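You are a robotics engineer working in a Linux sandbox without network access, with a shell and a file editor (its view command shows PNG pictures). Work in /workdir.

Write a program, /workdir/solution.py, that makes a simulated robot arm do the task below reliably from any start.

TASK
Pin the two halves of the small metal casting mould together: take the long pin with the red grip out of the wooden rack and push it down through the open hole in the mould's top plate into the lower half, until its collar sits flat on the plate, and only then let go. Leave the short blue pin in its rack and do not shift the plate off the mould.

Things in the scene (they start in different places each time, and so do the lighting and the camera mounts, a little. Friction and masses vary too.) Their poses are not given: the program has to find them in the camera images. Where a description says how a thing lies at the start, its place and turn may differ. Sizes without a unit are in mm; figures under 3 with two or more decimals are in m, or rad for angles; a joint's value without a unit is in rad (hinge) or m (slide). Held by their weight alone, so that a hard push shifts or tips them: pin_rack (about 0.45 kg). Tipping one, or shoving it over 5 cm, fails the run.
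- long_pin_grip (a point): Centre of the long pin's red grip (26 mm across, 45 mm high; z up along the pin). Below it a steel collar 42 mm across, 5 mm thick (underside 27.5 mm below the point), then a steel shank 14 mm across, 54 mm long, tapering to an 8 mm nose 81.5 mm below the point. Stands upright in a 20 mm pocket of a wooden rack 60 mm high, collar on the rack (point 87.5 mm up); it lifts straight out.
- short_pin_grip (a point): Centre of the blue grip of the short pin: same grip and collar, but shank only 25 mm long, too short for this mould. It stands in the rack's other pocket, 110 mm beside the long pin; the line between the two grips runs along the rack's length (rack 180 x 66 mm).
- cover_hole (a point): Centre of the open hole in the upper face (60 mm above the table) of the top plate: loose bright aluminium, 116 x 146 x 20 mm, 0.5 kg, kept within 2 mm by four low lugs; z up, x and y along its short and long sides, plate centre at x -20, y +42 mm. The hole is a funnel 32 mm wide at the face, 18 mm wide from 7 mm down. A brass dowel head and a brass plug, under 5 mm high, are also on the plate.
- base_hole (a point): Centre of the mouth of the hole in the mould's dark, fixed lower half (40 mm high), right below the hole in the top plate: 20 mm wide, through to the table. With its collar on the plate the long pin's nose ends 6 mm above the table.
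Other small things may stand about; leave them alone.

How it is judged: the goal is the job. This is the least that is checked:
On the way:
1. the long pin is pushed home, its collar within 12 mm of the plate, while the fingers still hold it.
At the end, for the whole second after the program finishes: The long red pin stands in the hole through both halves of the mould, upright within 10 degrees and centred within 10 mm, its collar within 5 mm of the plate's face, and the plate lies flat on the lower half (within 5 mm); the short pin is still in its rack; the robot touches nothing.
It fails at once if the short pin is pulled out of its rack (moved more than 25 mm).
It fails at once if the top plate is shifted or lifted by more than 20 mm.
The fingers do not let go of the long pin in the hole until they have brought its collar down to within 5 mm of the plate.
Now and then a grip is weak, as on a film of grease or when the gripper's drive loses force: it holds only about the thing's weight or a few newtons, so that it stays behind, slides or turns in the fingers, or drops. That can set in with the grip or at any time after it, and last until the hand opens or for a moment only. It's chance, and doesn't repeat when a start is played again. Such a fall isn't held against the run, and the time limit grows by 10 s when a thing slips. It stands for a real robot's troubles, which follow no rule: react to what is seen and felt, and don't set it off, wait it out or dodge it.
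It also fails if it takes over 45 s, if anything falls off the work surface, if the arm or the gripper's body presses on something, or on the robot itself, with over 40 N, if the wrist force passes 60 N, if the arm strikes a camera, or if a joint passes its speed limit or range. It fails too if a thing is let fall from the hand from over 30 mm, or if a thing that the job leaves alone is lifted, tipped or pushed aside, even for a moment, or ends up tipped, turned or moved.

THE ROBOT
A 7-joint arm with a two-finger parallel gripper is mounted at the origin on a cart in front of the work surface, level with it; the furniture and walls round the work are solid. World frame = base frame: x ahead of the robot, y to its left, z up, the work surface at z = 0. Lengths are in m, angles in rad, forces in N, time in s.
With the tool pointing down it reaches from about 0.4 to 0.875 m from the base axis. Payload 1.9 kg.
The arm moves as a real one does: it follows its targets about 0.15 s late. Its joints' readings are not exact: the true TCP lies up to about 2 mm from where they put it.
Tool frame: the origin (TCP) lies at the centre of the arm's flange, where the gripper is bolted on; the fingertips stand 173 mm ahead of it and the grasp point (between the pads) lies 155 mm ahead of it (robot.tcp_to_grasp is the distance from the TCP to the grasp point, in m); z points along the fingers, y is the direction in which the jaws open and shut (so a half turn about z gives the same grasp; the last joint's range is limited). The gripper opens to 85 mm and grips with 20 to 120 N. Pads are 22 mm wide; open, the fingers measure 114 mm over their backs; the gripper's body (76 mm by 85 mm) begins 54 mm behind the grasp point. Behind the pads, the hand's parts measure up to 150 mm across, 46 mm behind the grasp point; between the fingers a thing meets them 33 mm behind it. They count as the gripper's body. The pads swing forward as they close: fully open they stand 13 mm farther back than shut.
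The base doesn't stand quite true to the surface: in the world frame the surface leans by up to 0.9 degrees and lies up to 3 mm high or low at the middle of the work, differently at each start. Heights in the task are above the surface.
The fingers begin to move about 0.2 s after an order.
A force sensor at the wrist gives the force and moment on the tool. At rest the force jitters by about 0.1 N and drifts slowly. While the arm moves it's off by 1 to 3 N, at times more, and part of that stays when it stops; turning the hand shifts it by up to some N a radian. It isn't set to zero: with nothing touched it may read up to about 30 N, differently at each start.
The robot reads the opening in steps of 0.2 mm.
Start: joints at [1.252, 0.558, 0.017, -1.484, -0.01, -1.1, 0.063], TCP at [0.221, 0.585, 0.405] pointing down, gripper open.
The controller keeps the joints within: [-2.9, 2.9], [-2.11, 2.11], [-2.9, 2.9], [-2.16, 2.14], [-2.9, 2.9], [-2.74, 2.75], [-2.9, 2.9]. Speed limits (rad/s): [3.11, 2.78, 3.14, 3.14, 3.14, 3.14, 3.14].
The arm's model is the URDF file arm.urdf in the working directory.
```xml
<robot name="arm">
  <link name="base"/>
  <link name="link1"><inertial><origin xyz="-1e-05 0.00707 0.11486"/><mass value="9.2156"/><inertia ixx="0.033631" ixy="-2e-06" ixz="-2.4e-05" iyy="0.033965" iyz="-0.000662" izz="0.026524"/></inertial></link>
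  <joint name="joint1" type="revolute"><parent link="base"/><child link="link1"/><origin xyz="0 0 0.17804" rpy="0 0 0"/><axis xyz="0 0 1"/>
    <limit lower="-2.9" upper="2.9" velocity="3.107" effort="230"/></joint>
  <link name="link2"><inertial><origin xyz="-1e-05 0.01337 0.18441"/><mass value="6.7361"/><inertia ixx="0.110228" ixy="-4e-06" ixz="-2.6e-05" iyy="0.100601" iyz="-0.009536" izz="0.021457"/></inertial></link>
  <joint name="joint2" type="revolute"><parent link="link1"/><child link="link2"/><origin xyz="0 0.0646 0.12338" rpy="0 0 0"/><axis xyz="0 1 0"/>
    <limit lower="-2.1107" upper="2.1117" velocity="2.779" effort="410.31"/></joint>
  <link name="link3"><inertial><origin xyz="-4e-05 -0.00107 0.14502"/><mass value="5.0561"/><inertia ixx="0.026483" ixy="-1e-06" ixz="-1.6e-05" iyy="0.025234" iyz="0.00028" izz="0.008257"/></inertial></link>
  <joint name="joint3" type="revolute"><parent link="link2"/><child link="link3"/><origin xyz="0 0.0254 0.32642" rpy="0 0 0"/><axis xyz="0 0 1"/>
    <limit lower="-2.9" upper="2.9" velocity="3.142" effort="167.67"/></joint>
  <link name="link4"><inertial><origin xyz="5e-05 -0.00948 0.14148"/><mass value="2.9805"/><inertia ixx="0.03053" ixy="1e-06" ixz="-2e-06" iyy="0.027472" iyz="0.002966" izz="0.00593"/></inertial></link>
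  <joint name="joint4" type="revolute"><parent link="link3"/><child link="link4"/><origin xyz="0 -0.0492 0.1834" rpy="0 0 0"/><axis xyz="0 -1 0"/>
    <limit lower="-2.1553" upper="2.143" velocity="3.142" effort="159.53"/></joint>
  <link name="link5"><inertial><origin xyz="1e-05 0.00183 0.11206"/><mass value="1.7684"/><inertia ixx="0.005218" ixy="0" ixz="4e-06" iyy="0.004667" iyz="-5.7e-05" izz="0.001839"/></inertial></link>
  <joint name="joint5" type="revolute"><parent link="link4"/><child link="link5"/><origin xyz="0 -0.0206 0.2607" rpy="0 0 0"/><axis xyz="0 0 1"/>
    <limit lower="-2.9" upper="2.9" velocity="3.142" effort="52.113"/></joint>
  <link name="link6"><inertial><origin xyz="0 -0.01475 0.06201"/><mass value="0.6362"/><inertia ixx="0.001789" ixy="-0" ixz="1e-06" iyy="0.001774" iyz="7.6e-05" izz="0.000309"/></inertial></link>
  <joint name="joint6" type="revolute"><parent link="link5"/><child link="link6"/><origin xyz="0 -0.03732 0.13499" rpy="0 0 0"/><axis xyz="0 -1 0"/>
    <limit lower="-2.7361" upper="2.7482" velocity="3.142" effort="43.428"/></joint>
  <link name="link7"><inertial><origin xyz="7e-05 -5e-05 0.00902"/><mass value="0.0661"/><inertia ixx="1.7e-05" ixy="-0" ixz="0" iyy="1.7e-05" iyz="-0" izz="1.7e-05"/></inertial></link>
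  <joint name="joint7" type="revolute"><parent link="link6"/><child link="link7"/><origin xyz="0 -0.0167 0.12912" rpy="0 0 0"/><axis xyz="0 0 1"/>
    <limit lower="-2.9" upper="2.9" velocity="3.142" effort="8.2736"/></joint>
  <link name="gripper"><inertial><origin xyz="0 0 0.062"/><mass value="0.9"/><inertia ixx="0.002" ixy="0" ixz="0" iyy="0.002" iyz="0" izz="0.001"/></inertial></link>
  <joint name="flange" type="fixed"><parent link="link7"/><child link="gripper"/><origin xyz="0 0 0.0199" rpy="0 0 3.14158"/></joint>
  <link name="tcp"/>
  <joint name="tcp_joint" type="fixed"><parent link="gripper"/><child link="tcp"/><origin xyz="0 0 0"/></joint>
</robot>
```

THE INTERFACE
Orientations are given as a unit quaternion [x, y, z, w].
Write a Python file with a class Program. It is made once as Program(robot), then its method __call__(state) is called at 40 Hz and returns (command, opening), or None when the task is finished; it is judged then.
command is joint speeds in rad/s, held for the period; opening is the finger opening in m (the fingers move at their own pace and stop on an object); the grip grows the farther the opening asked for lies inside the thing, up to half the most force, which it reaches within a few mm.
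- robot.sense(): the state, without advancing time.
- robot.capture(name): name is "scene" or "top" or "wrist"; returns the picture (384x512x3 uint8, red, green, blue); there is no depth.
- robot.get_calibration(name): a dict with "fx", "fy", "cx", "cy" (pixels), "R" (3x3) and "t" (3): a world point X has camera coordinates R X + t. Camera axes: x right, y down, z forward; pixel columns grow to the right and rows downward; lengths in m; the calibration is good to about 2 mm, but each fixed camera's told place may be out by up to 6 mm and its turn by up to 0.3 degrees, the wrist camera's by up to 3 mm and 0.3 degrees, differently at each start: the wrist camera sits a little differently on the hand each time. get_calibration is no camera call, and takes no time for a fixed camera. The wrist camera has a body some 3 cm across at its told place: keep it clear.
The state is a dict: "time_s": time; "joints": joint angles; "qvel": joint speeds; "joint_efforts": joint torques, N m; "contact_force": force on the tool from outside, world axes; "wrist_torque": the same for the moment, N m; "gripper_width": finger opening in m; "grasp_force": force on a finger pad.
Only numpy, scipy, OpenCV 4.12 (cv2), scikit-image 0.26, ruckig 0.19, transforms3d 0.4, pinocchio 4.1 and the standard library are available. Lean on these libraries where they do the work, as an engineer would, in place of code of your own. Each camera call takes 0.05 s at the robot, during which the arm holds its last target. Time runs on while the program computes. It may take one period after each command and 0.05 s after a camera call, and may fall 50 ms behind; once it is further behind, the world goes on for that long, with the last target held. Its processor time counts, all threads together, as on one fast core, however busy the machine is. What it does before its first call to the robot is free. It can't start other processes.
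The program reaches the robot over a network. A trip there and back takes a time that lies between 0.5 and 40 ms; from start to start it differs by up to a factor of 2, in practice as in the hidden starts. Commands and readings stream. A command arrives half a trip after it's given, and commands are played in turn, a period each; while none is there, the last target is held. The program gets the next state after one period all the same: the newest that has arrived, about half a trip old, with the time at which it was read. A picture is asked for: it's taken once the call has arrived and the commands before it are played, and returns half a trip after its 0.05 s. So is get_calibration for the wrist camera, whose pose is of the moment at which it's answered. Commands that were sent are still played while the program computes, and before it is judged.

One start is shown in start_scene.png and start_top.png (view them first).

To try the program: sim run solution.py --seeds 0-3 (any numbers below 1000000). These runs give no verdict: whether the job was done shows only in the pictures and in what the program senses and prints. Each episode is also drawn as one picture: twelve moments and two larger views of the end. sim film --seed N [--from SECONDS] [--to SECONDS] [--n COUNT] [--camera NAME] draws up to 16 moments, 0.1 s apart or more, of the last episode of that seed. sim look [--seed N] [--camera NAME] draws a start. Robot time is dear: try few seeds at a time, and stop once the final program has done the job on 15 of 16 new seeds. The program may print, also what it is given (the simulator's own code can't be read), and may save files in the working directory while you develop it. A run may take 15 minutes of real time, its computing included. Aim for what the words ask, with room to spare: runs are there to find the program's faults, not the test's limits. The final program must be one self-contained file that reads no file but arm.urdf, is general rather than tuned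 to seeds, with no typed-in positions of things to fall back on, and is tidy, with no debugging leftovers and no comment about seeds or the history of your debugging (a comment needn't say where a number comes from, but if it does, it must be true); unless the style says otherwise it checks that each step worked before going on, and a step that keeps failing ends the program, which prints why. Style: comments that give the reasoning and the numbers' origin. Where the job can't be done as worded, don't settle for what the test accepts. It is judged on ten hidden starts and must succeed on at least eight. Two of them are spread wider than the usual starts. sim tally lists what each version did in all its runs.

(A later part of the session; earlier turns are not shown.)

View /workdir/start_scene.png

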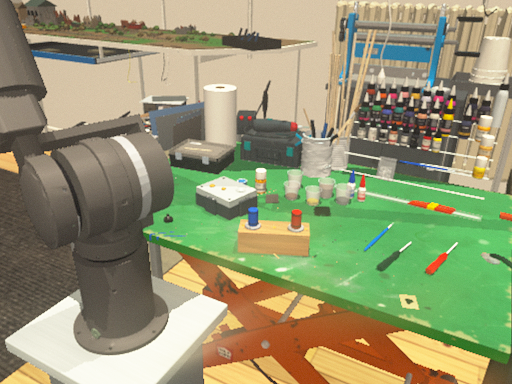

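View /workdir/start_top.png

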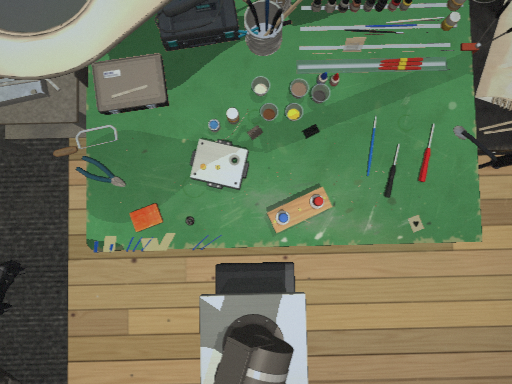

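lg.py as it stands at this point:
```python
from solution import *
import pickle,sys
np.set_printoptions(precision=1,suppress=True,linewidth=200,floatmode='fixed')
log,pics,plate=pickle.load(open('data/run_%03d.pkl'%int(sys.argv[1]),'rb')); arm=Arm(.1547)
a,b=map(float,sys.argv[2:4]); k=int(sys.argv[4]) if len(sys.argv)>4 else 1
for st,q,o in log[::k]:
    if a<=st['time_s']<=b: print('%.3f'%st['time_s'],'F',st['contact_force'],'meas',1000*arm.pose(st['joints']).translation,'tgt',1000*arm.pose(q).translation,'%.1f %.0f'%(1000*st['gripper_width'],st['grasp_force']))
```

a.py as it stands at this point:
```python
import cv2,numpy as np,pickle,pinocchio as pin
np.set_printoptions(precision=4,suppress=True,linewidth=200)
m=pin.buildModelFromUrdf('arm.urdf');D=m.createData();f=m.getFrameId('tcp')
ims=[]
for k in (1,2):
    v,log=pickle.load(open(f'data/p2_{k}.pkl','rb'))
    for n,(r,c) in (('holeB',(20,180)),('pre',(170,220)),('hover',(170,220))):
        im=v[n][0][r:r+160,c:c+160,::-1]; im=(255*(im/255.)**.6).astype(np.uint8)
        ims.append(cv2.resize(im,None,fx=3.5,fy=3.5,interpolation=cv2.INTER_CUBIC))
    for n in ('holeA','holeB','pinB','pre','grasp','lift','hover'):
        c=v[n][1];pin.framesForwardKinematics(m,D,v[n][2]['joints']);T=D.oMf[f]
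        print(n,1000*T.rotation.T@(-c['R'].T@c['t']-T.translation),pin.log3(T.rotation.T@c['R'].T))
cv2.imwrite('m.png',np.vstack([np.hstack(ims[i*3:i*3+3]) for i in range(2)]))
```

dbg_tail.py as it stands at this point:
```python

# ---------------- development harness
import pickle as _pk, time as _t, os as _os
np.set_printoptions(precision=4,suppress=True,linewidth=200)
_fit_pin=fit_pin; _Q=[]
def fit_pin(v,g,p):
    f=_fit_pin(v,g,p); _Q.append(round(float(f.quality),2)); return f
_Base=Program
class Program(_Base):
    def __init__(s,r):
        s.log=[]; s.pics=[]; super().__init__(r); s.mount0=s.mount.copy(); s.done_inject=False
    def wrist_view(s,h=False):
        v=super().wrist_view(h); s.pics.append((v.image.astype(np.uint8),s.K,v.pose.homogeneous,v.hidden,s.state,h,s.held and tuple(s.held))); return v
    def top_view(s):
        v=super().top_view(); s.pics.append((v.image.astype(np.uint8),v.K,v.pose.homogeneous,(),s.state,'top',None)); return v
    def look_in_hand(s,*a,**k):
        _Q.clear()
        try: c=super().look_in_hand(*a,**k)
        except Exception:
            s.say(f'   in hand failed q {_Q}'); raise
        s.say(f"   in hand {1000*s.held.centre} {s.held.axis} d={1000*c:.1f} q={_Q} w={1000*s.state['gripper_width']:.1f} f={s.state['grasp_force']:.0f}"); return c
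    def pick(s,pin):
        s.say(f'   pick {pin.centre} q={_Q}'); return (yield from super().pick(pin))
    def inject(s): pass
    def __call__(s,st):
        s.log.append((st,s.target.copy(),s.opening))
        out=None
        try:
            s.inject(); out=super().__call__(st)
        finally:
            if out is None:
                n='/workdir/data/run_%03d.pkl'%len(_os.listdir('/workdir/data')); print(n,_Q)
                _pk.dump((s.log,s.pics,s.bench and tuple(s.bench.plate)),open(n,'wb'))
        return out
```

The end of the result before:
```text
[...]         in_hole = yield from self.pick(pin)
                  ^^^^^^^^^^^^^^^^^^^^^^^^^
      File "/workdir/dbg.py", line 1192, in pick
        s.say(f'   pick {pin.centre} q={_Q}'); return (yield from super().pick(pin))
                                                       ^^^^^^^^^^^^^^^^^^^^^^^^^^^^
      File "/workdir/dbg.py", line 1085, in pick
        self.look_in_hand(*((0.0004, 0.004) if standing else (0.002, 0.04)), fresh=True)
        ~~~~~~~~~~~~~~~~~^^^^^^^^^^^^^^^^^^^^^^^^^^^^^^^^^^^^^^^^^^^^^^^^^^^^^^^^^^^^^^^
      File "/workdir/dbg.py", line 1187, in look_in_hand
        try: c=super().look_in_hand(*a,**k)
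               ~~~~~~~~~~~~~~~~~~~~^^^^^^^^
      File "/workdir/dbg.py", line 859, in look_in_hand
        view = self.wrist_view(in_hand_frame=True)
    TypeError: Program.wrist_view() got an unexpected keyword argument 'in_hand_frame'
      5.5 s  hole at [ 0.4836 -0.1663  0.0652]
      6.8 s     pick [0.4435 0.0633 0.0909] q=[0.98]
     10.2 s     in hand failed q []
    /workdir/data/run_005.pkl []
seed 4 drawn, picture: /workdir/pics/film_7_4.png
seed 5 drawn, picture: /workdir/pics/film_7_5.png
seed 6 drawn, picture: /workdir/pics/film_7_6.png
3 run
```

```bash
cd /workdir; sed -i 's/def wrist_view(s,h=False):/def wrist_view(s,in_hand_frame=False):\n        h=in_hand_frame/' dbg_tail.py; wc -l solution.py; grep -c "^def \|^class " solution.py; grep "def " solution.py | sort | uniq -d; cat solution.py dbg_tail.py > dbg.py; sim run dbg.py --seeds 4
```

```text
1169 solution.py
51
    def fits():
    def outline(view, x):
seed 4: ran (22.47 s, 0.77 s of it while the program computed)
  peaks (forces smoothed over 0.04 s; joint_speed as a share of its limit): {'wrist_N': 17.63, 'joint_speed': 0.65}
  printed:
      5.2 s  hole at [ 0.5245 -0.2177  0.0612]
      6.5 s     pick [ 0.4284 -0.0061  0.0856] q=[0.88]
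     10.3 s     in hand [-0.2865  1.1574  0.8833] [-0.1731 -0.0026 -0.9849] d=3.1 q=[0.76] w=24.8 f=59
     11.5 s     in hand [-0.2865  1.1574  0.8833] [-0.1731 -0.0026 -0.9849] d=0.0 q=[0.87] w=24.8 f=59
     12.5 s     in hand [-0.2865  1.1574  0.8833] [-0.1731 -0.0026 -0.9849] d=0.0 q=[0.88] w=24.8 f=59
     13.9 s     in hand [-0.2865  1.1574  0.8833] [-0.1731 -0.0026 -0.9849] d=0.0 q=[0.87] w=24.8 f=59
     14.9 s     in hand [-0.2865  1.1574  0.8833] [-0.1731 -0.0026 -0.9849] d=0.0 q=[0.87] w=24.8 f=59
     16.6 s     in hand [-0.2865  1.1574  0.8833] [-0.1731 -0.0026 -0.9849] d=0.0 q=[0.79] w=24.8 f=59
     17.6 s     in hand [-0.2865  1.1574  0.8833] [-0.1731 -0.0026 -0.9849] d=0.0 q=[0.76] w=24.8 f=59
     19.4 s     in hand [-0.2865  1.1574  0.8833] [-0.1731 -0.0026 -0.9849] d=0.0 q=[0.76] w=24.8 f=60
     19.4 s  collar down (felt; gap -0.5 mm)
     20.8 s  done: the pin stands in the mould with its collar on the plate
    /workdir/data/run_007.pkl [0.76, 0.92]
seed 4 drawn, picture: /workdir/pics/film_8_4.png
1 run
```

View /workdir/pics/film_8_4.png

```bash
cd /workdir; python lg.py 7 8.5 12 3; echo;  python lg.py 7 14.5 20.8 4; sed -n 1,80p solution.py
```

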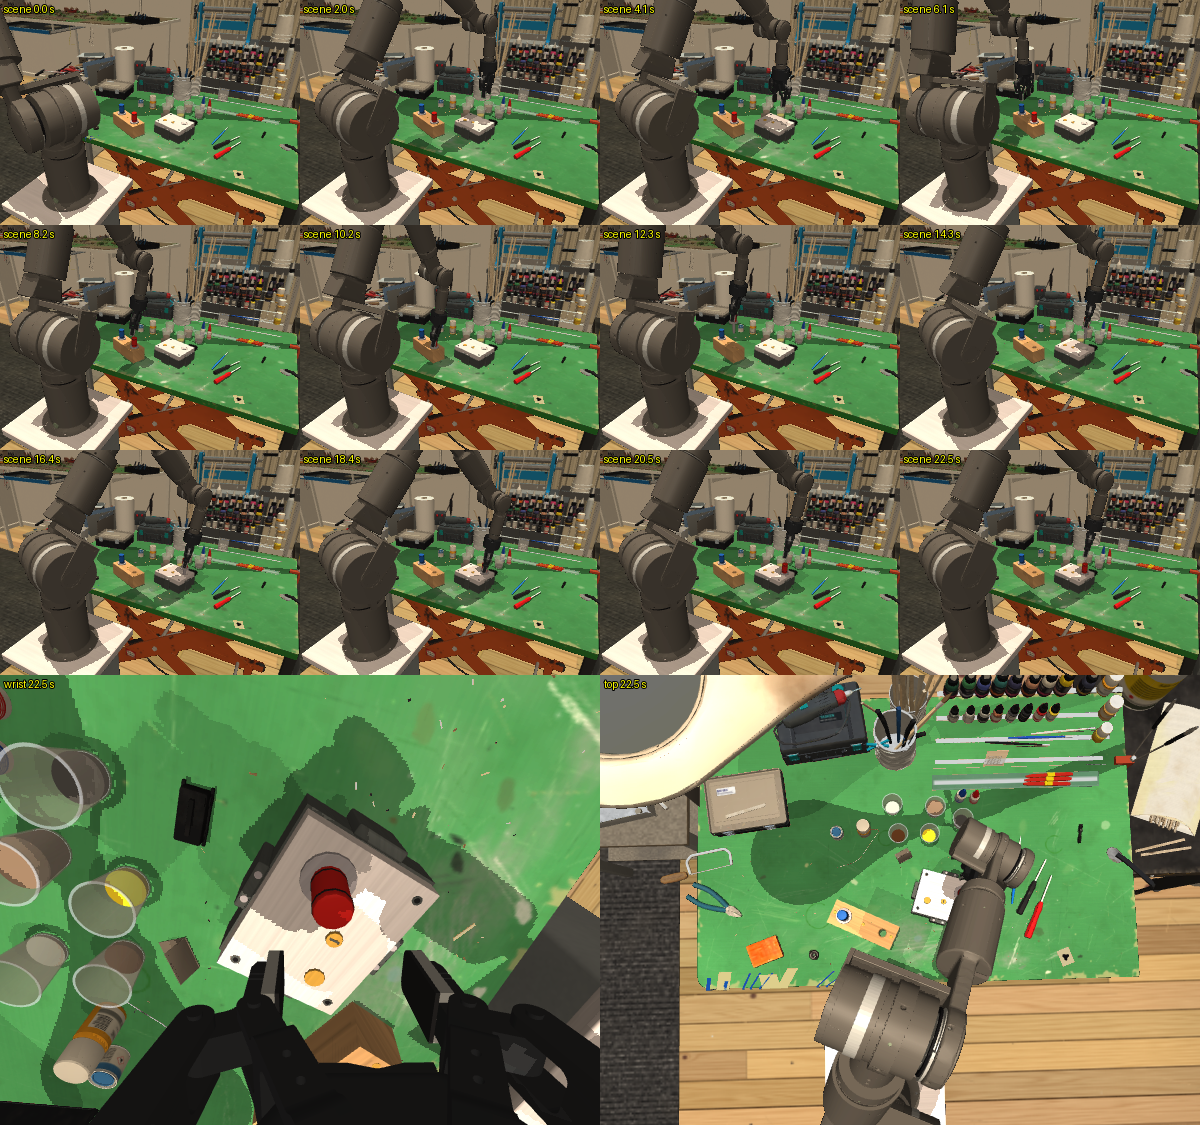

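```text
8.550 F [-8.4  0.5 -3.1] meas [428.9  -6.3 123.9] tgt [428.4  -6.1 123.6] 56.0 0
8.625 F [-8.1  0.4 -2.8] meas [428.9  -6.3 123.8] tgt [428.4  -6.1 123.6] 56.0 0
8.700 F [-8.1  0.5 -2.9] meas [428.9  -6.2 123.7] tgt [428.4  -6.1 122.1] 56.0 0
8.775 F [-7.9  0.5 -2.6] meas [429.1  -6.2 123.5] tgt [428.4  -6.1 118.4] 56.0 0
8.850 F [-8.4  0.7 -2.5] meas [429.7  -6.3 122.7] tgt [428.4  -6.1 113.9] 56.0 0
8.925 F [-7.9  1.2 -1.9] meas [429.9  -6.2 119.7] tgt [428.4  -6.1 109.4] 56.0 0
9.000 F [-7.7  0.4 -3.1] meas [429.6  -6.1 115.0] tgt [428.4  -6.1 104.9] 56.0 0
9.075 F [-8.3  0.3 -1.6] meas [429.2  -6.1 109.8] tgt [428.4  -6.1 100.4] 56.0 0
9.150 F [-7.8  0.4 -1.4] meas [428.9  -6.0 104.9] tgt [428.4  -6.1  95.9] 56.0 0
9.225 F [-7.4 -0.1 -2.5] meas [428.9  -5.9 100.2] tgt [428.4  -6.1  91.6] 56.0 0
9.300 F [-7.6  0.6 -2.8] meas [428.8  -5.9  95.8] tgt [428.4  -6.1  89.1] 56.0 0
9.375 F [-8.0  0.7 -2.4] meas [428.7  -6.2  92.1] tgt [428.4  -6.1  88.6] 56.0 0
9.450 F [-8.1  0.6 -2.7] meas [428.5  -6.3  89.8] tgt [428.4  -6.1  88.6] 56.0 0
9.525 F [-8.0  0.3 -2.4] meas [428.6  -6.3  89.1] tgt [428.4  -6.1  88.6] 56.0 0
9.600 F [-8.2  0.4 -2.4] meas [428.8  -6.3  89.1] tgt [428.4  -6.1  88.6] 56.0 0
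9.675 F [-8.0  0.3 -2.3] meas [428.9  -6.3  89.1] tgt [428.4  -6.1  88.6] 56.0 0
9.750 F [-8.1  0.4 -2.4] meas [429.0  -6.3  89.1] tgt [428.4  -6.1  88.6] 56.0 0
9.825 F [-8.0  0.2 -2.5] meas [429.0  -6.3  89.1] tgt [428.4  -6.1  88.6] 56.0 0
9.900 F [-8.2  0.2 -2.7] meas [429.0  -6.3  89.1] tgt [428.4  -6.1  88.6] 46.4 0
9.975 F [-8.1  0.3 -2.5] meas [429.0  -6.3  89.1] tgt [428.4  -6.1  88.6] 35.2 0
10.050 F [-10.8  -0.4  17.6] meas [429.0  -6.4  89.2] tgt [428.4  -6.1  88.6] 24.8 60
10.125 F [-8.5 -0.3 15.9] meas [429.0  -6.4  89.2] tgt [428.4  -6.1  88.6] 24.8 59
10.200 F [-8.6 -0.4 15.0] meas [429.0  -6.4  89.2] tgt [428.4  -6.1  88.6] 24.8 59
10.333 F [-8.8 -0.6 15.1] meas [429.0  -6.4  89.2] tgt [428.4  -6.1  90.1] 24.8 59
10.408 F [-8.8  0.6 -3.6] meas [429.1  -6.4  89.3] tgt [428.4  -6.1  93.9] 24.8 59
10.483 F [-8.5  0.4 -4.5] meas [428.4  -6.0  90.9] tgt [428.4  -6.1  99.1] 24.8 59
10.558 F [-7.7 -0.1 -4.7] meas [426.9  -6.0  94.6] tgt [428.4  -6.1 104.4] 24.8 59
10.633 F [-9.4 -0.3 -4.5] meas [427.5  -6.3 100.1] tgt [428.4  -6.1 109.6] 24.8 59
10.708 F [-7.8  0.0 -3.8] meas [429.1  -6.6 106.3] tgt [428.4  -6.1 114.9] 24.8 59
10.783 F [-8.4 -0.2 -4.5] meas [429.8  -6.7 112.1] tgt [428.4  -6.1 120.1] 24.8 59
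10.858 F [-8.3  0.6 -3.9] meas [429.8  -6.8 117.4] tgt [428.4  -6.1 125.4] 24.8 59
10.933 F [-7.8  0.9 -3.8] meas [429.7  -6.8 122.5] tgt [428.4  -6.1 130.6] 24.8 59
11.008 F [-8.5  1.1 -3.3] meas [429.6  -6.7 127.5] tgt [428.4  -6.1 135.9] 24.8 59
11.083 F [-8.2  1.0 -2.8] meas [429.5  -6.3 132.6] tgt [428.4  -6.1 140.0] 24.8 59
11.158 F [-8.4  0.2 -2.9] meas [429.5  -6.1 137.4] tgt [428.4  -6.1 142.3] 24.8 59
11.233 F [-8.5  0.5 -2.9] meas [429.6  -5.9 141.2] tgt [428.4  -6.1 142.6] 24.8 59
11.308 F [-8.4  0.5 -3.5] meas [429.6  -5.9 143.2] tgt [428.4  -6.1 142.6] 24.8 59
11.383 F [-8.8  0.9 -3.5] meas [429.4  -5.9 143.6] tgt [428.4  -6.1 142.6] 24.8 59
11.458 F [-8.3  0.7 -3.6] meas [429.2  -5.9 143.6] tgt [428.4  -6.1 142.6] 24.8 59
11.583 F [-8.4  0.6 -3.7] meas [429.1  -5.9 143.6] tgt [428.4  -6.1 143.3] 24.8 59
11.658 F [-7.7  1.0 -3.7] meas [428.8  -5.8 143.7] tgt [428.4  -6.1 148.0] 24.8 59
11.733 F [-8.2  1.2 -4.7] meas [428.0  -5.8 144.8] tgt [428.4  -6.1 159.2] 24.8 59
11.808 F [-7.8  0.5 -4.2] meas [427.8  -5.8 150.4] tgt [428.4  -6.1 175.2] 24.8 59
11.883 F [-10.9  -0.1  -2.8] meas [427.8  -5.9 161.7] tgt [428.4  -6.1 192.0] 24.8 59
11.958 F [-7.8 -0.4 -1.8] meas [428.3  -5.9 176.9] tgt [428.4  -6.1 205.7] 24.8 59

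14.508 F [-7.8 -0.9 -2.7] meas [ 525.5 -217.8  162.3] tgt [ 525.8 -217.8  153.8] 24.8 59
14.608 F [-8.2 -0.1 -3.8] meas [ 525.3 -217.7  155.3] tgt [ 525.8 -217.8  153.5] 24.8 59
14.708 F [-8.4  0.8 -3.6] meas [ 525.7 -217.9  154.1] tgt [ 525.8 -217.8  153.5] 24.8 59
14.808 F [-8.3  0.2 -3.4] meas [ 526.0 -218.0  154.0] tgt [ 525.8 -217.8  153.5] 24.8 59
14.958 F [-8.3  0.4 -3.5] meas [ 526.1 -218.0  153.9] tgt [ 525.8 -217.8  152.0] 24.8 59
15.058 F [-8.4  0.3 -3.6] meas [ 526.3 -218.2  153.7] tgt [ 525.8 -217.8  149.0] 24.8 59
15.158 F [-8.0  0.3 -4.2] meas [ 526.5 -218.4  152.2] tgt [ 525.8 -217.8  146.0] 24.8 59
15.258 F [-7.6  0.2 -3.0] meas [ 526.4 -218.1  148.9] tgt [ 525.8 -217.8  143.0] 24.8 59
15.358 F [-7.8 -0.2 -3.8] meas [ 526.2 -218.0  145.3] tgt [ 525.8 -217.8  140.0] 24.8 59
15.458 F [-8.8  0.9 -3.0] meas [ 526.2 -218.0  142.0] tgt [ 525.8 -217.8  137.0] 24.8 59
15.558 F [-8.4 -0.1 -3.7] meas [ 526.2 -218.1  139.0] tgt [ 525.8 -217.8  134.0] 24.8 59
15.658 F [-8.3  0.0 -3.8] meas [ 526.2 -218.1  136.1] tgt [ 525.8 -217.8  131.0] 24.8 59
15.758 F [-8.1  0.4 -3.7] meas [ 526.2 -218.1  133.1] tgt [ 525.8 -217.8  128.0] 24.8 59
15.858 F [-8.1 -0.2 -3.4] meas [ 526.2 -218.1  130.1] tgt [ 525.8 -217.8  125.0] 24.8 59
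15.958 F [-8.0  0.5 -4.1] meas [ 526.2 -218.1  127.1] tgt [ 525.8 -217.8  122.0] 24.8 59
16.058 F [-9.1 -0.1 -3.7] meas [ 526.2 -218.1  124.1] tgt [ 525.8 -217.8  119.0] 24.8 59
16.158 F [-8.4  0.4 -3.6] meas [ 526.2 -218.1  121.1] tgt [ 525.8 -217.8  116.0] 24.8 59
16.258 F [-8.3  0.1 -4.0] meas [ 526.2 -218.1  118.1] tgt [ 525.8 -217.8  114.5] 24.8 59
16.358 F [-8.6  0.4 -4.1] meas [ 526.1 -218.0  115.8] tgt [ 525.8 -217.8  114.5] 24.8 59
16.458 F [-8.5  0.2 -3.6] meas [ 526.1 -218.0  115.2] tgt [ 525.8 -217.8  114.5] 24.8 59
16.608 F [-8.2  0.2 -3.5] meas [ 526.2 -218.1  115.2] tgt [ 525.8 -217.8  113.8] 24.8 59
16.708 F [-8.0  0.1 -3.2] meas [ 526.6 -218.2  115.1] tgt [ 525.8 -217.8  110.8] 24.8 59
16.808 F [-8.5  0.6 -2.9] meas [ 526.7 -218.3  113.3] tgt [ 525.8 -217.8  107.8] 24.8 59
16.908 F [-8.5  0.4 -3.2] meas [ 526.2 -218.0  109.9] tgt [ 525.8 -217.8  104.8] 24.8 59
17.008 F [-7.8  0.3 -3.4] meas [ 526.1 -218.0  106.7] tgt [ 525.8 -217.8  101.8] 24.8 59
17.108 F [-8.5  0.4 -3.8] meas [ 526.2 -218.0  103.6] tgt [ 525.8 -217.8   98.8] 24.8 59
17.208 F [-8.2  0.5 -2.8] meas [ 526.2 -218.0  100.7] tgt [ 525.8 -217.8   95.8] 24.8 59
17.308 F [-8.6  0.7 -3.1] meas [ 526.3 -218.0   97.8] tgt [ 525.8 -217.8   93.5] 24.8 59
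17.408 F [-8.1  0.1 -3.6] meas [ 526.1 -218.0   95.2] tgt [ 525.8 -217.8   93.5] 24.8 59
17.508 F [-7.9  0.7 -3.5] meas [ 526.1 -218.0   94.2] tgt [ 525.8 -217.8   93.5] 24.8 59
17.658 F [-7.8  0.6 -3.6] meas [ 526.2 -218.0   94.2] tgt [ 525.8 -217.8   93.4] 24.8 59
17.758 F [-7.7  0.6 -3.5] meas [ 526.3 -218.0   94.2] tgt [ 525.8 -217.8   93.0] 24.8 59
17.858 F [-8.0  0.6 -3.5] meas [ 526.4 -218.1   94.2] tgt [ 525.8 -217.8   92.6] 24.8 59
17.958 F [-7.8  0.8 -3.5] meas [ 526.6 -218.2   94.1] tgt [ 525.8 -217.8   92.2] 24.8 59
18.058 F [-8.0  0.4 -3.2] meas [ 526.6 -218.2   93.6] tgt [ 525.8 -217.8   91.8] 24.8 59
18.158 F [-7.8  0.6 -3.7] meas [ 526.6 -218.2   92.9] tgt [ 525.8 -217.8   91.4] 24.8 59
18.258 F [-7.8 -0.0 -4.0] meas [ 526.6 -218.2   92.5] tgt [ 525.8 -217.8   91.0] 24.8 59
18.358 F [-8.0  0.0 -4.1] meas [ 525.8 -217.8   91.8] tgt [ 525.8 -217.8   90.6] 24.8 59
18.458 F [-8.2  0.3 -3.5] meas [ 525.9 -217.9   91.4] tgt [ 525.8 -217.8   90.2] 24.8 59
18.558 F [-8.3  0.3 -3.6] meas [ 526.0 -217.9   91.1] tgt [ 525.8 -217.8   89.8] 24.8 59
18.658 F [-8.3  0.4 -3.8] meas [ 526.1 -217.9   90.7] tgt [ 525.8 -217.8   89.4] 24.8 59
18.758 F [-8.2  0.4 -3.5] meas [ 526.2 -218.0   90.3] tgt [ 525.8 -217.8   89.0] 24.8 59
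18.858 F [-8.4  0.2 -3.6] meas [ 526.2 -218.0   90.0] tgt [ 525.8 -217.8   88.6] 24.8 59
18.958 F [-8.2  0.2 -3.6] meas [ 526.3 -218.0   89.6] tgt [ 525.8 -217.8   88.2] 24.8 59
19.058 F [-8.2  0.4 -3.7] meas [ 526.4 -218.1   89.2] tgt [ 525.8 -217.8   87.8] 24.8 59
19.158 F [-7.9  0.5  4.2] meas [ 526.4 -218.1   89.1] tgt [ 525.8 -217.8   89.5] 24.8 60
19.258 F [-7.9  0.4  4.2] meas [ 526.4 -218.1   89.1] tgt [ 525.8 -217.8   89.5] 24.8 60
19.358 F [-7.9  0.4  4.2] meas [ 526.4 -218.1   89.1] tgt [ 525.8 -217.8   89.5] 24.8 60
19.508 F [-8.0  0.4  4.3] meas [ 526.4 -218.1   89.1] tgt [ 525.8 -217.8   89.5] 24.8 60
19.608 F [-7.8  0.3  4.2] meas [ 526.4 -218.1   89.1] tgt [ 525.8 -217.8   89.5] 24.8 60
19.708 F [-8.2  0.4 -2.4] meas [ 526.4 -218.1   89.0] tgt [ 525.8 -217.8   89.5] 34.3 0
19.808 F [-8.4  0.5 -2.6] meas [ 526.4 -218.1   89.0] tgt [ 525.8 -217.8   89.5] 49.1 0
19.908 F [-8.2  0.3 -2.5] meas [ 526.1 -217.9   89.0] tgt [ 525.8 -217.8   90.1] 56.0 0
20.008 F [-7.6  0.1 -2.9] meas [ 525.8 -217.7   89.8] tgt [ 525.8 -217.8   97.8] 56.0 0
20.108 F [-7.5  0.9 -3.7] meas [ 524.3 -216.6   94.5] tgt [ 525.8 -217.8  116.9] 56.0 0
20.208 F [-7.2  0.8 -2.6] meas [ 523.8 -216.6  108.8] tgt [ 525.8 -217.8  141.9] 56.0 0
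20.308 F [-8.1 -0.2 -1.9] meas [ 524.7 -216.7  131.3] tgt [ 525.8 -217.8  163.1] 56.0 0
20.408 F [-6.7  0.0 -1.6] meas [ 525.3 -216.7  154.1] tgt [ 525.8 -217.8  173.5] 56.0 0
20.508 F [-8.4  0.2 -1.0] meas [ 525.7 -217.0  169.7] tgt [ 525.8 -217.8  175.0] 56.0 0
20.608 F [-8.3  0.3 -1.9] meas [ 526.0 -217.6  175.2] tgt [ 525.8 -217.8  175.0] 56.0 0
20.708 F [-8.5  0.2 -2.6] meas [ 525.8 -217.7  175.8] tgt [ 525.8 -217.8  175.0] 56.0 0
"""Pin the halves of the casting mould together with the long red pin.

The top camera finds the rack and the mould roughly. The wrist camera then measures the hole and
the pin by fitting their known outlines to the picture, and keeps measuring how the pin sits in the
fingers, so that a slip is seen and allowed for. The pin goes in under force control and is let go
only when its collar is both felt and seen to be down. A pin that falls is looked for and picked up.

Lengths are in m. Sizes of the things and of the hand are those of the task description. The "hand
frame" is the tool frame moved forward to the grasp point.
"""
from collections import Counter, deque, namedtuple
from functools import cache

import cv2
import numpy as np
import pinocchio
import ruckig
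from scipy.interpolate import CubicSpline
from scipy.optimize import least_squares

cv2.setNumThreads(1)  # all threads' processor time is charged, so more of them gain nothing

DT = 0.025
UP = np.array([0.0, 0.0, 1.0])

# The pin's parts as (radius, height above the grip's centre) profiles. The chamfers aren't in the
# description; they were fitted to wrist pictures.
GRIP = ((0.011, -0.0225), (0.0127, -0.019), (0.0127, 0.021), (0.0115, 0.0225))
COLLAR = ((0.020, -0.0275), (0.0208, -0.0265), (0.0208, -0.0235), (0.020, -0.0225))
SHANK = ((0.004, -0.0815), (0.007, -0.0735), (0.007, -0.0275))
GRIP_RADIUS = 0.013
GRIP_TO_COLLAR = 0.0275
SHANK_LENGTH = 0.054
PIN_SPACING = 0.110
RACK_HALF = np.array([0.090, 0.033])
FACE_Z = 0.060  # the rack's top and the plate's face are equally high
PLATE_HALF = np.array([0.058, 0.073])
HOLE_IN_PLATE = np.array([0.020, -0.042])
FUNNEL_RADIUS = 0.016
BORE_RADIUS, BORE_DEPTH = 0.009, 0.007

FINGERTIP = 0.018  # ahead of the grasp point
FINGER_THICKNESS = 0.0145  # (114 - 85) / 2
PAD_HALF = 0.011
OPEN = 0.056  # 15 mm of room each side of the grip, and less bulk than fully open
SHUT = 0.015  # far enough inside the 26 mm grip for the full 60 N
EMPTY = 0.019  # fingers closer than this hold nothing
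GRASP_ABOVE_CENTRE = 0.003  # keeps the fingertips 7 mm off the collar

TRAVEL_Z = 0.215  # grasp point height at which the nose clears the blue pin's top by 20 mm
LOOK_Z = 0.175  # grasp point height for close views: the fingertips clear the pins by over 40 mm
MIN_RADIUS = 0.45  # pointing down at work height, the elbow is near its stop inside this
LOOK_YAW = -np.pi / 2  # camera to the side: joint 7 allows this and the half turn from it anywhere

# On reversing, a joint stands still until its controller's integrator has swung over its dry
# friction, which throws the hand up to 7 mm off a vertical line. These are about 85% of the friction
# (as an angle error, rad) and the integrators' time constants (s), both fitted to logged moves.
STICTION = np.array([2.0, 3.4, 0.0, 5.6, 5.6, 3.2, 1.7]) * 1e-3
WIND_UP = np.array([0.46, 0.42, 0.4, 0.30, 0.27, 0.37, 0.30])

TOUCH = 6.0  # N; twice what the sensor misreads by on a moving arm
CRAWL = 0.004  # m/s; the collar then lands with about 10 N
SLIP = 0.004  # a shift in the fingers that is well beyond the noise of measuring it
STEEP = 0.8  # a pin whose axis rises more than this is standing in something
GOOD_FIT, POOR_FIT = 0.75, 0.45  # share of the pin's outline that lies on edges

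Pin = namedtuple("Pin", "centre axis")  # the grip's centre; unit vector from nose to grip
Plate = namedtuple("Plate", "hole yaw")  # the hole's centre in the face; turn of the plate's x axis
Fit = namedtuple("Fit", "pin quality")


class Failure(Exception):
    """A step failed for good; the program ends."""


class Lost(Exception):
    """The pin isn't in the fingers and has to be found and picked up again."""


def unit(v):
```

```bash
cd /workdir; sim run dbg.py --seeds 5-10 | grep -v "d=0.0 q=\[0.[789]"
```

```text
seed 5: ran (21.75 s, 0.86 s of it while the program computed)
  peaks (forces smoothed over 0.04 s; joint_speed as a share of its limit): {'wrist_N': 10.69, 'joint_speed': 0.65}
  printed:
      5.0 s  hole at [0.4681 0.0155 0.0598]
      6.2 s     pick [ 0.5566 -0.0969  0.0826] q=[0.97]
      9.5 s     in hand [-0.3001  0.4095  2.4928] [ 0.0004 -0.0002 -1.    ] d=1.4 q=[0.81] w=24.8 f=59
     18.9 s  collar down (felt; gap -1.9 mm)
     20.3 s  done: the pin stands in the mould with its collar on the plate
    /workdir/data/run_008.pkl [0.78, 1.0]
seed 6: ran (22.68 s, 0.97 s of it while the program computed)
  peaks (forces smoothed over 0.04 s; joint_speed as a share of its limit): {'wrist_N': 22.96, 'joint_speed': 0.65}
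  printed:
      5.3 s  hole at [ 0.4836 -0.1663  0.0651]
      6.8 s     pick [0.4435 0.0633 0.091 ] q=[0.98]
     10.4 s     in hand [0.5512 1.1388 2.4329] [-0.175  -0.0049 -0.9846] d=2.0 q=[0.82] w=24.8 f=59
     11.7 s     in hand [0.5512 1.1388 2.4329] [-0.175  -0.0049 -0.9846] d=0.0 q=[0.64, 0.38, 0.36, 0.42, 0.15, 0.29] w=24.8 f=59
     19.9 s  collar down (felt; gap -1.3 mm)
     21.3 s  done: the pin stands in the mould with its collar on the plate
    /workdir/data/run_009.pkl [0.82, 0.97]
seed 7: ran (21.78 s, 0.68 s of it while the program computed)
  peaks (forces smoothed over 0.04 s; joint_speed as a share of its limit): {'wrist_N': 14.31, 'joint_speed': 0.65}
  printed:
      5.1 s  hole at [ 0.4423 -0.0116  0.0628]
      6.4 s     pick [ 0.4968 -0.1366  0.0861] q=[1.0]
      9.8 s     in hand [0.4598 0.8525 2.0941] [-0.174  -0.0004 -0.9847] d=1.8 q=[0.82] w=24.8 f=59
     19.1 s  collar down (felt; gap -0.0 mm)
     20.5 s  done: the pin stands in the mould with its collar on the plate
    /workdir/data/run_011.pkl [0.81, 0.97]
seed 8: ran (23.01 s, 0.62 s of it while the program computed)
  peaks (forces smoothed over 0.04 s; joint_speed as a share of its limit): {'wrist_N': 18.39, 'joint_speed': 0.65}
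  printed:
      5.3 s  hole at [ 0.4895 -0.2275  0.0612]
      7.1 s     pick [0.4176 0.2299 0.086 ] q=[0.95]
     10.4 s     in hand [0.5415 0.4529 1.7937] [-0.0016 -0.0001 -1.    ] d=1.9 q=[0.79] w=24.8 f=59
     20.3 s  collar down (felt; gap -0.5 mm)
     21.7 s  done: the pin stands in the mould with its collar on the plate
    /workdir/data/run_010.pkl [0.85, 1.0]
seed 9: ran (21.85 s, 0.43 s of it while the program computed)
  peaks (forces smoothed over 0.04 s; joint_speed as a share of its limit): {'wrist_N': 14.43, 'joint_speed': 0.65}
  printed:
      4.8 s  hole at [0.5137 0.1311 0.0599]
      6.3 s     pick [ 0.5592 -0.2207  0.0855] q=[0.99]
      9.6 s     in hand [-0.2679  0.4811  1.1666] [ 0.0006 -0.0024 -1.    ] d=2.8 q=[0.8] w=24.8 f=59
     19.1 s  collar down (felt; gap -0.5 mm)
     20.5 s  done: the pin stands in the mould with its collar on the plate
    /workdir/data/run_012.pkl [0.8, 0.84]
seed 10: ran (23.4 s, 0.63 s of it while the program computed)
  peaks (forces smoothed over 0.04 s; joint_speed as a share of its limit): {'wrist_N': 26.47, 'joint_speed': 0.65}
  printed:
      5.6 s  hole at [ 0.5873 -0.2687  0.0591]
      7.1 s     pick [0.4191 0.0587 0.087 ] q=[0.96]
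     10.9 s     in hand [0.2549 1.1157 1.9385] [ 0.1719 -0.0013 -0.9851] d=2.1 q=[1.0] w=24.8 f=58
     18.7 s     in hand [0.2549 1.1157 1.9385] [ 0.1719 -0.0013 -0.9851] d=0.0 q=[1.0] w=24.8 f=59
     20.6 s     in hand [0.2549 1.1157 1.9385] [ 0.1719 -0.0013 -0.9851] d=0.0 q=[1.0] w=24.8 f=60
     20.6 s  collar down (felt; gap -1.1 mm)
     22.1 s  done: the pin stands in the mould with its collar on the plate
    /workdir/data/run_013.pkl [1.0, 0.99]
seed 5 drawn, picture: /workdir/pics/film_14_5.png
seed 6 drawn, picture: /workdir/pics/film_14_6.png
seed 7 drawn, picture: /workdir/pics/film_14_7.png
seed 8 drawn, picture: /workdir/pics/film_14_8.png
seed 9 drawn, picture: /workdir/pics/film_14_9.png
seed 10 drawn, picture: /workdir/pics/film_14_10.png
6 run
```

```bash
cd /workdir; cat > t4.py <<'E'
from solution import *
import pickle,sys,glob,time
np.set_printoptions(precision=1,suppress=True,linewidth=200)
rng=np.random.default_rng(0); tiles=[];errs=[]
def tile(v,ps):
    im=v.image[170:350,210:390,::-1].astype(np.uint8).copy(); m=red_mask(v)[170:350,210:390]
    im=(255*(im/255)**.6).astype(np.uint8); im=cv2.resize(im,None,fx=2,fy=2); m=cv2.resize(m,None,fx=2,fy=2,interpolation=0)
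    cv2.drawContours(im,cv2.findContours(m,cv2.RETR_LIST,1)[0],-1,(0,255,255),1)
    for p in ps:
        if p is None: continue
        F=pin_frame(p)
        for part in (GRIP,COLLAR):
            for u in v.project(placed(F,silhouette(v,F,solid(part))[0])): cv2.circle(im,tuple(((u-[210,170]+.5)*2).astype(int).tolist()),1,(255,255,0),-1)
    return im
for n in [7,8,9,10,11,12,13]:
    log,pics,plate=pickle.load(open('data/run_%03d.pkl'%n,'rb'))
    hp=[p for p in pics if p[5] is True]; truth=Pin(*hp[-1][6])
    for k,(im,K,P,hid,st,h,held) in enumerate(hp):
        v=View(im,K,pinocchio.SE3(P),hid); row=[]
        for sl,ti in ((.004,0),(-.012,0),(0,.15),(-.005,-.35)):
            ax=turn([0,1,0],ti)@truth.axis; last=Pin(truth.centre+sl*ax,ax)
            p=held_pin(v,last,.0007,.2); row.append(1000*displacement(p,truth) if p else 99)
        errs+=row
        if max(row)>4: print(n,k,np.array(row)); tiles.append(tile(v,[p]))
print(np.percentile(errs,[50,75,90,95]))
tiles=(tiles+[np.zeros((360,360,3),np.uint8)]*12)[:12]
cv2.imwrite('m.png',np.vstack([np.hstack(tiles[i*4:i*4+4]) for i in range(3)]))
E
python t4.py
```

View /workdir/m.png

```text
7 1 [0.6 0.6 7.9 0.7]
7 4 [ 0.7  0.7 12.5  0.8]
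8 4 [ 0.7  0.7 11.4  1.6]
9 1 [99.  99.  10.6 10.2]
9 2 [0.6 0.6 9.3 0.8]
9 3 [ 0.7  0.7 10.3  0.8]
10 1 [0.6 0.5 8.8 1. ]
10 2 [ 0.5  0.5 11.3  0.9]
10 4 [ 0.4  0.5 10.8  0.9]
10 7 [0.2 0.2 9.1 0.7]
11 1 [1.3 1.2 7.5 1.2]
13 1 [2.  0.3 1.1 4.2]
13 5 [0.7 0.1 0.7 4.1]
13 7 [0.5 0.5 0.2 4.5]
[0.7 1.3 2.9 8.6]
```

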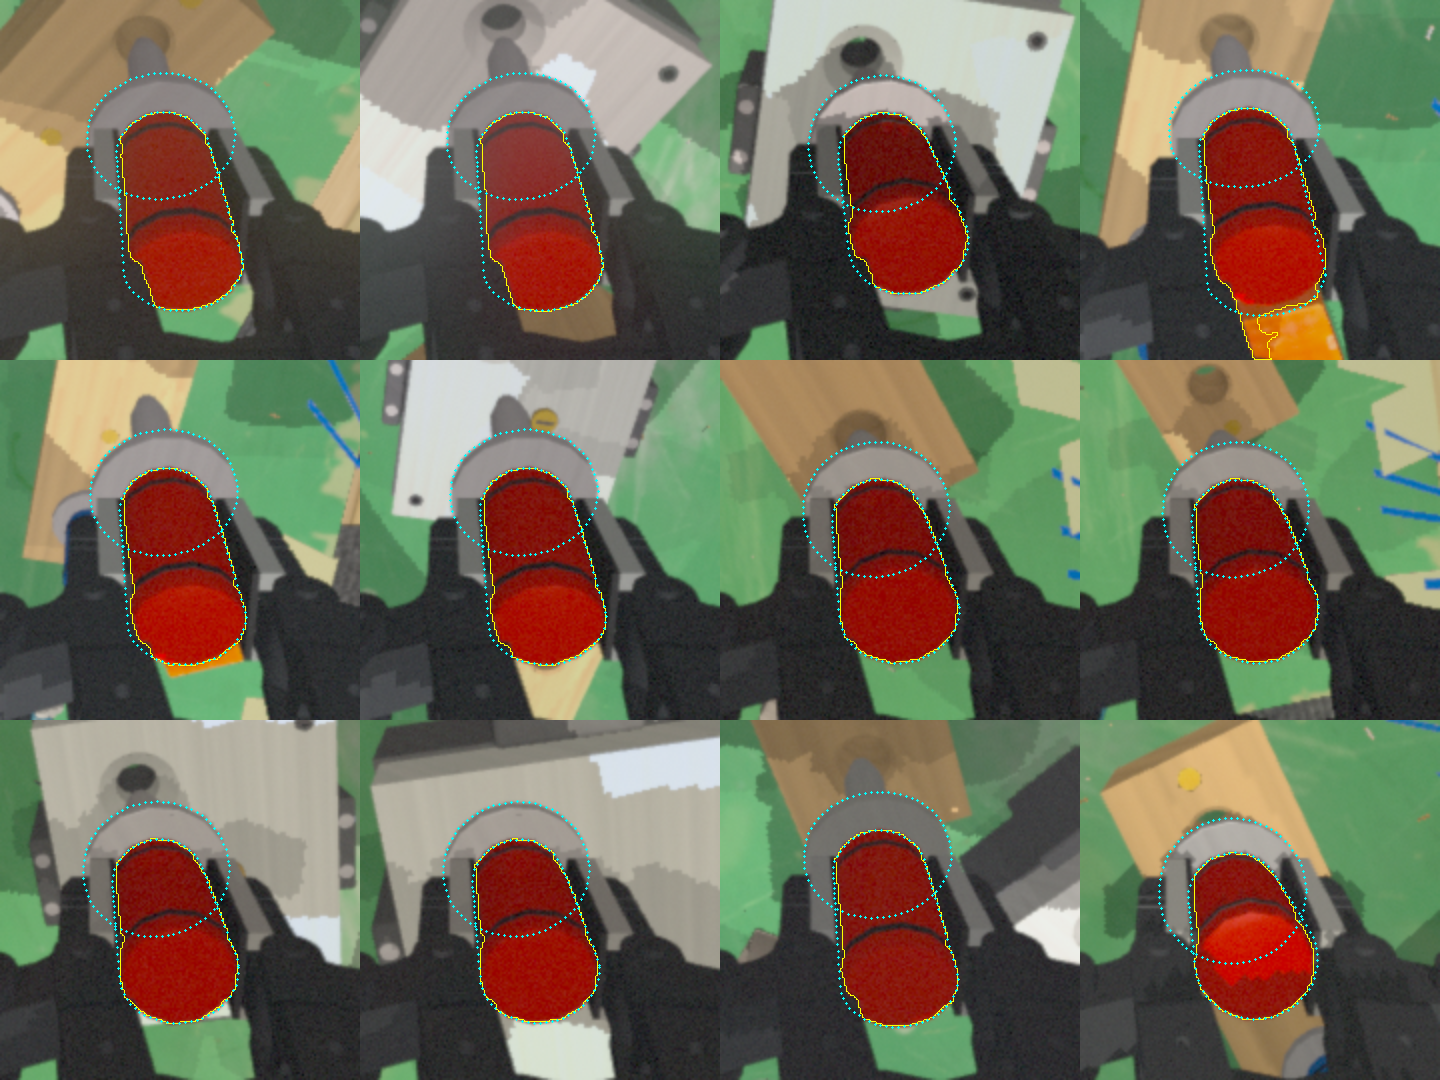

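```bash
cd /workdir; cat > a.py <<'E'
from solution import *
import pickle,glob
np.set_printoptions(precision=2,suppress=True,linewidth=200)
def hue(c): return (c[...,1]-c[...,2])/(c[...,0]-c[...,2]+1e-3)
for n in [3,7,8,9,10,11,12,13]:
    log,pics,plate=pickle.load(open('data/run_%03d.pkl'%n,'rb'))
    H=[];S=[]
    for (im,K,P,hid,st,h,held) in pics:
        if h is True:
            v=View(im,K,pinocchio.SE3(P),hid); m=np.zeros(im.shape[:2],np.uint8); cv2.fillConvexPoly(m,cv2.convexHull(v.project(placed(pin_frame(Pin(*held)),solid(GRIP))).astype(np.int32)),1)
            c=v.image[cv2.erode(m,np.ones((15,15)))>0]; c=c[c[:,0]>1.5*c[:,1]]; H.append(np.percentile(hue(c),[50,97])); 
    print(n,np.max(H,0))
    if n==9:
        im=[p for p in pics if p[5] is True][1][0].astype(float); c=im[328:345,335:370].reshape(-1,3); print('orange',c.mean(0),np.percentile(hue(c),[3,20,50,97]))
for k in (1,2):
    v,log=pickle.load(open(f'data/p2_{k}.pkl','rb'))
    for n in ('pinB','pre','holeB'):
        c=v[n][0].astype(float); m=cv2.erode(is_red(c).astype(np.uint8),np.ones((5,5)))
        N,L=cv2.connectedComponents(m)
        for i in range(1,N):
            if (L==i).sum()>150: print(k,n,(L==i).sum(),c[L==i].mean(0),np.percentile(hue(c[L==i]),[3,50,97]))
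cal=pickle.load(open('data/probe.pkl','rb'))['top'][1]; o=[]
for i in range(1,41):
    v=View(cv2.imread(f'tops/{i}.png')[...,::-1].copy(),*read_calibration(cal)); u=np.round(v.project(find_rack(v)[0])).astype(int); o.append(np.median(hue(v.image[u[1]-2:u[1]+3,u[0]-2:u[0]+3])))
print(np.sort(o))
E
python a.py
```

```text
3 [0.03 0.08]
7 [0.06 0.15]
8 [0.03 0.09]
9 [0.03 0.08]
orange [29.63 32.53 22.22] [ -15.34   -1.      0.42 1000.  ]
10 [0.02 0.07]
11 [0.03 0.09]
12 [0.1  0.23]
13 [0.02 0.08]
1 pinB 1074 [83.94  6.36  4.09] [-0.03  0.03  0.07]
1 pre 978 [63.15  4.28  3.01] [-0.04  0.02  0.09]
1 pre 2009 [161.07  24.43  15.67] [0.   0.06 0.09]
1 holeB 1048 [119.49   9.64   4.71] [-0.03  0.03  0.09]
2 pinB 1150 [202.25  43.17  14.32] [0.13 0.15 0.18]
2 pre 988 [102.9   22.67  10.56] [0.09 0.13 0.18]
2 pre 2048 [108.41  11.57   3.36] [0.03 0.08 0.13]
2 holeB 1011 [127.59  31.25   0.23] [0.2  0.24 0.28]
[0.02 0.02 0.03 0.03 0.03 0.03 0.03 0.03 0.03 0.03 0.03 0.04 0.04 0.04 0.04 0.04 0.04 0.05 0.05 0.05 0.05 0.06 0.06 0.06 0.06 0.07 0.07 0.07 0.07 0.07 0.08 0.08 0.08 0.08 0.09 0.09 0.09 0.11 0.12
 0.13]
```

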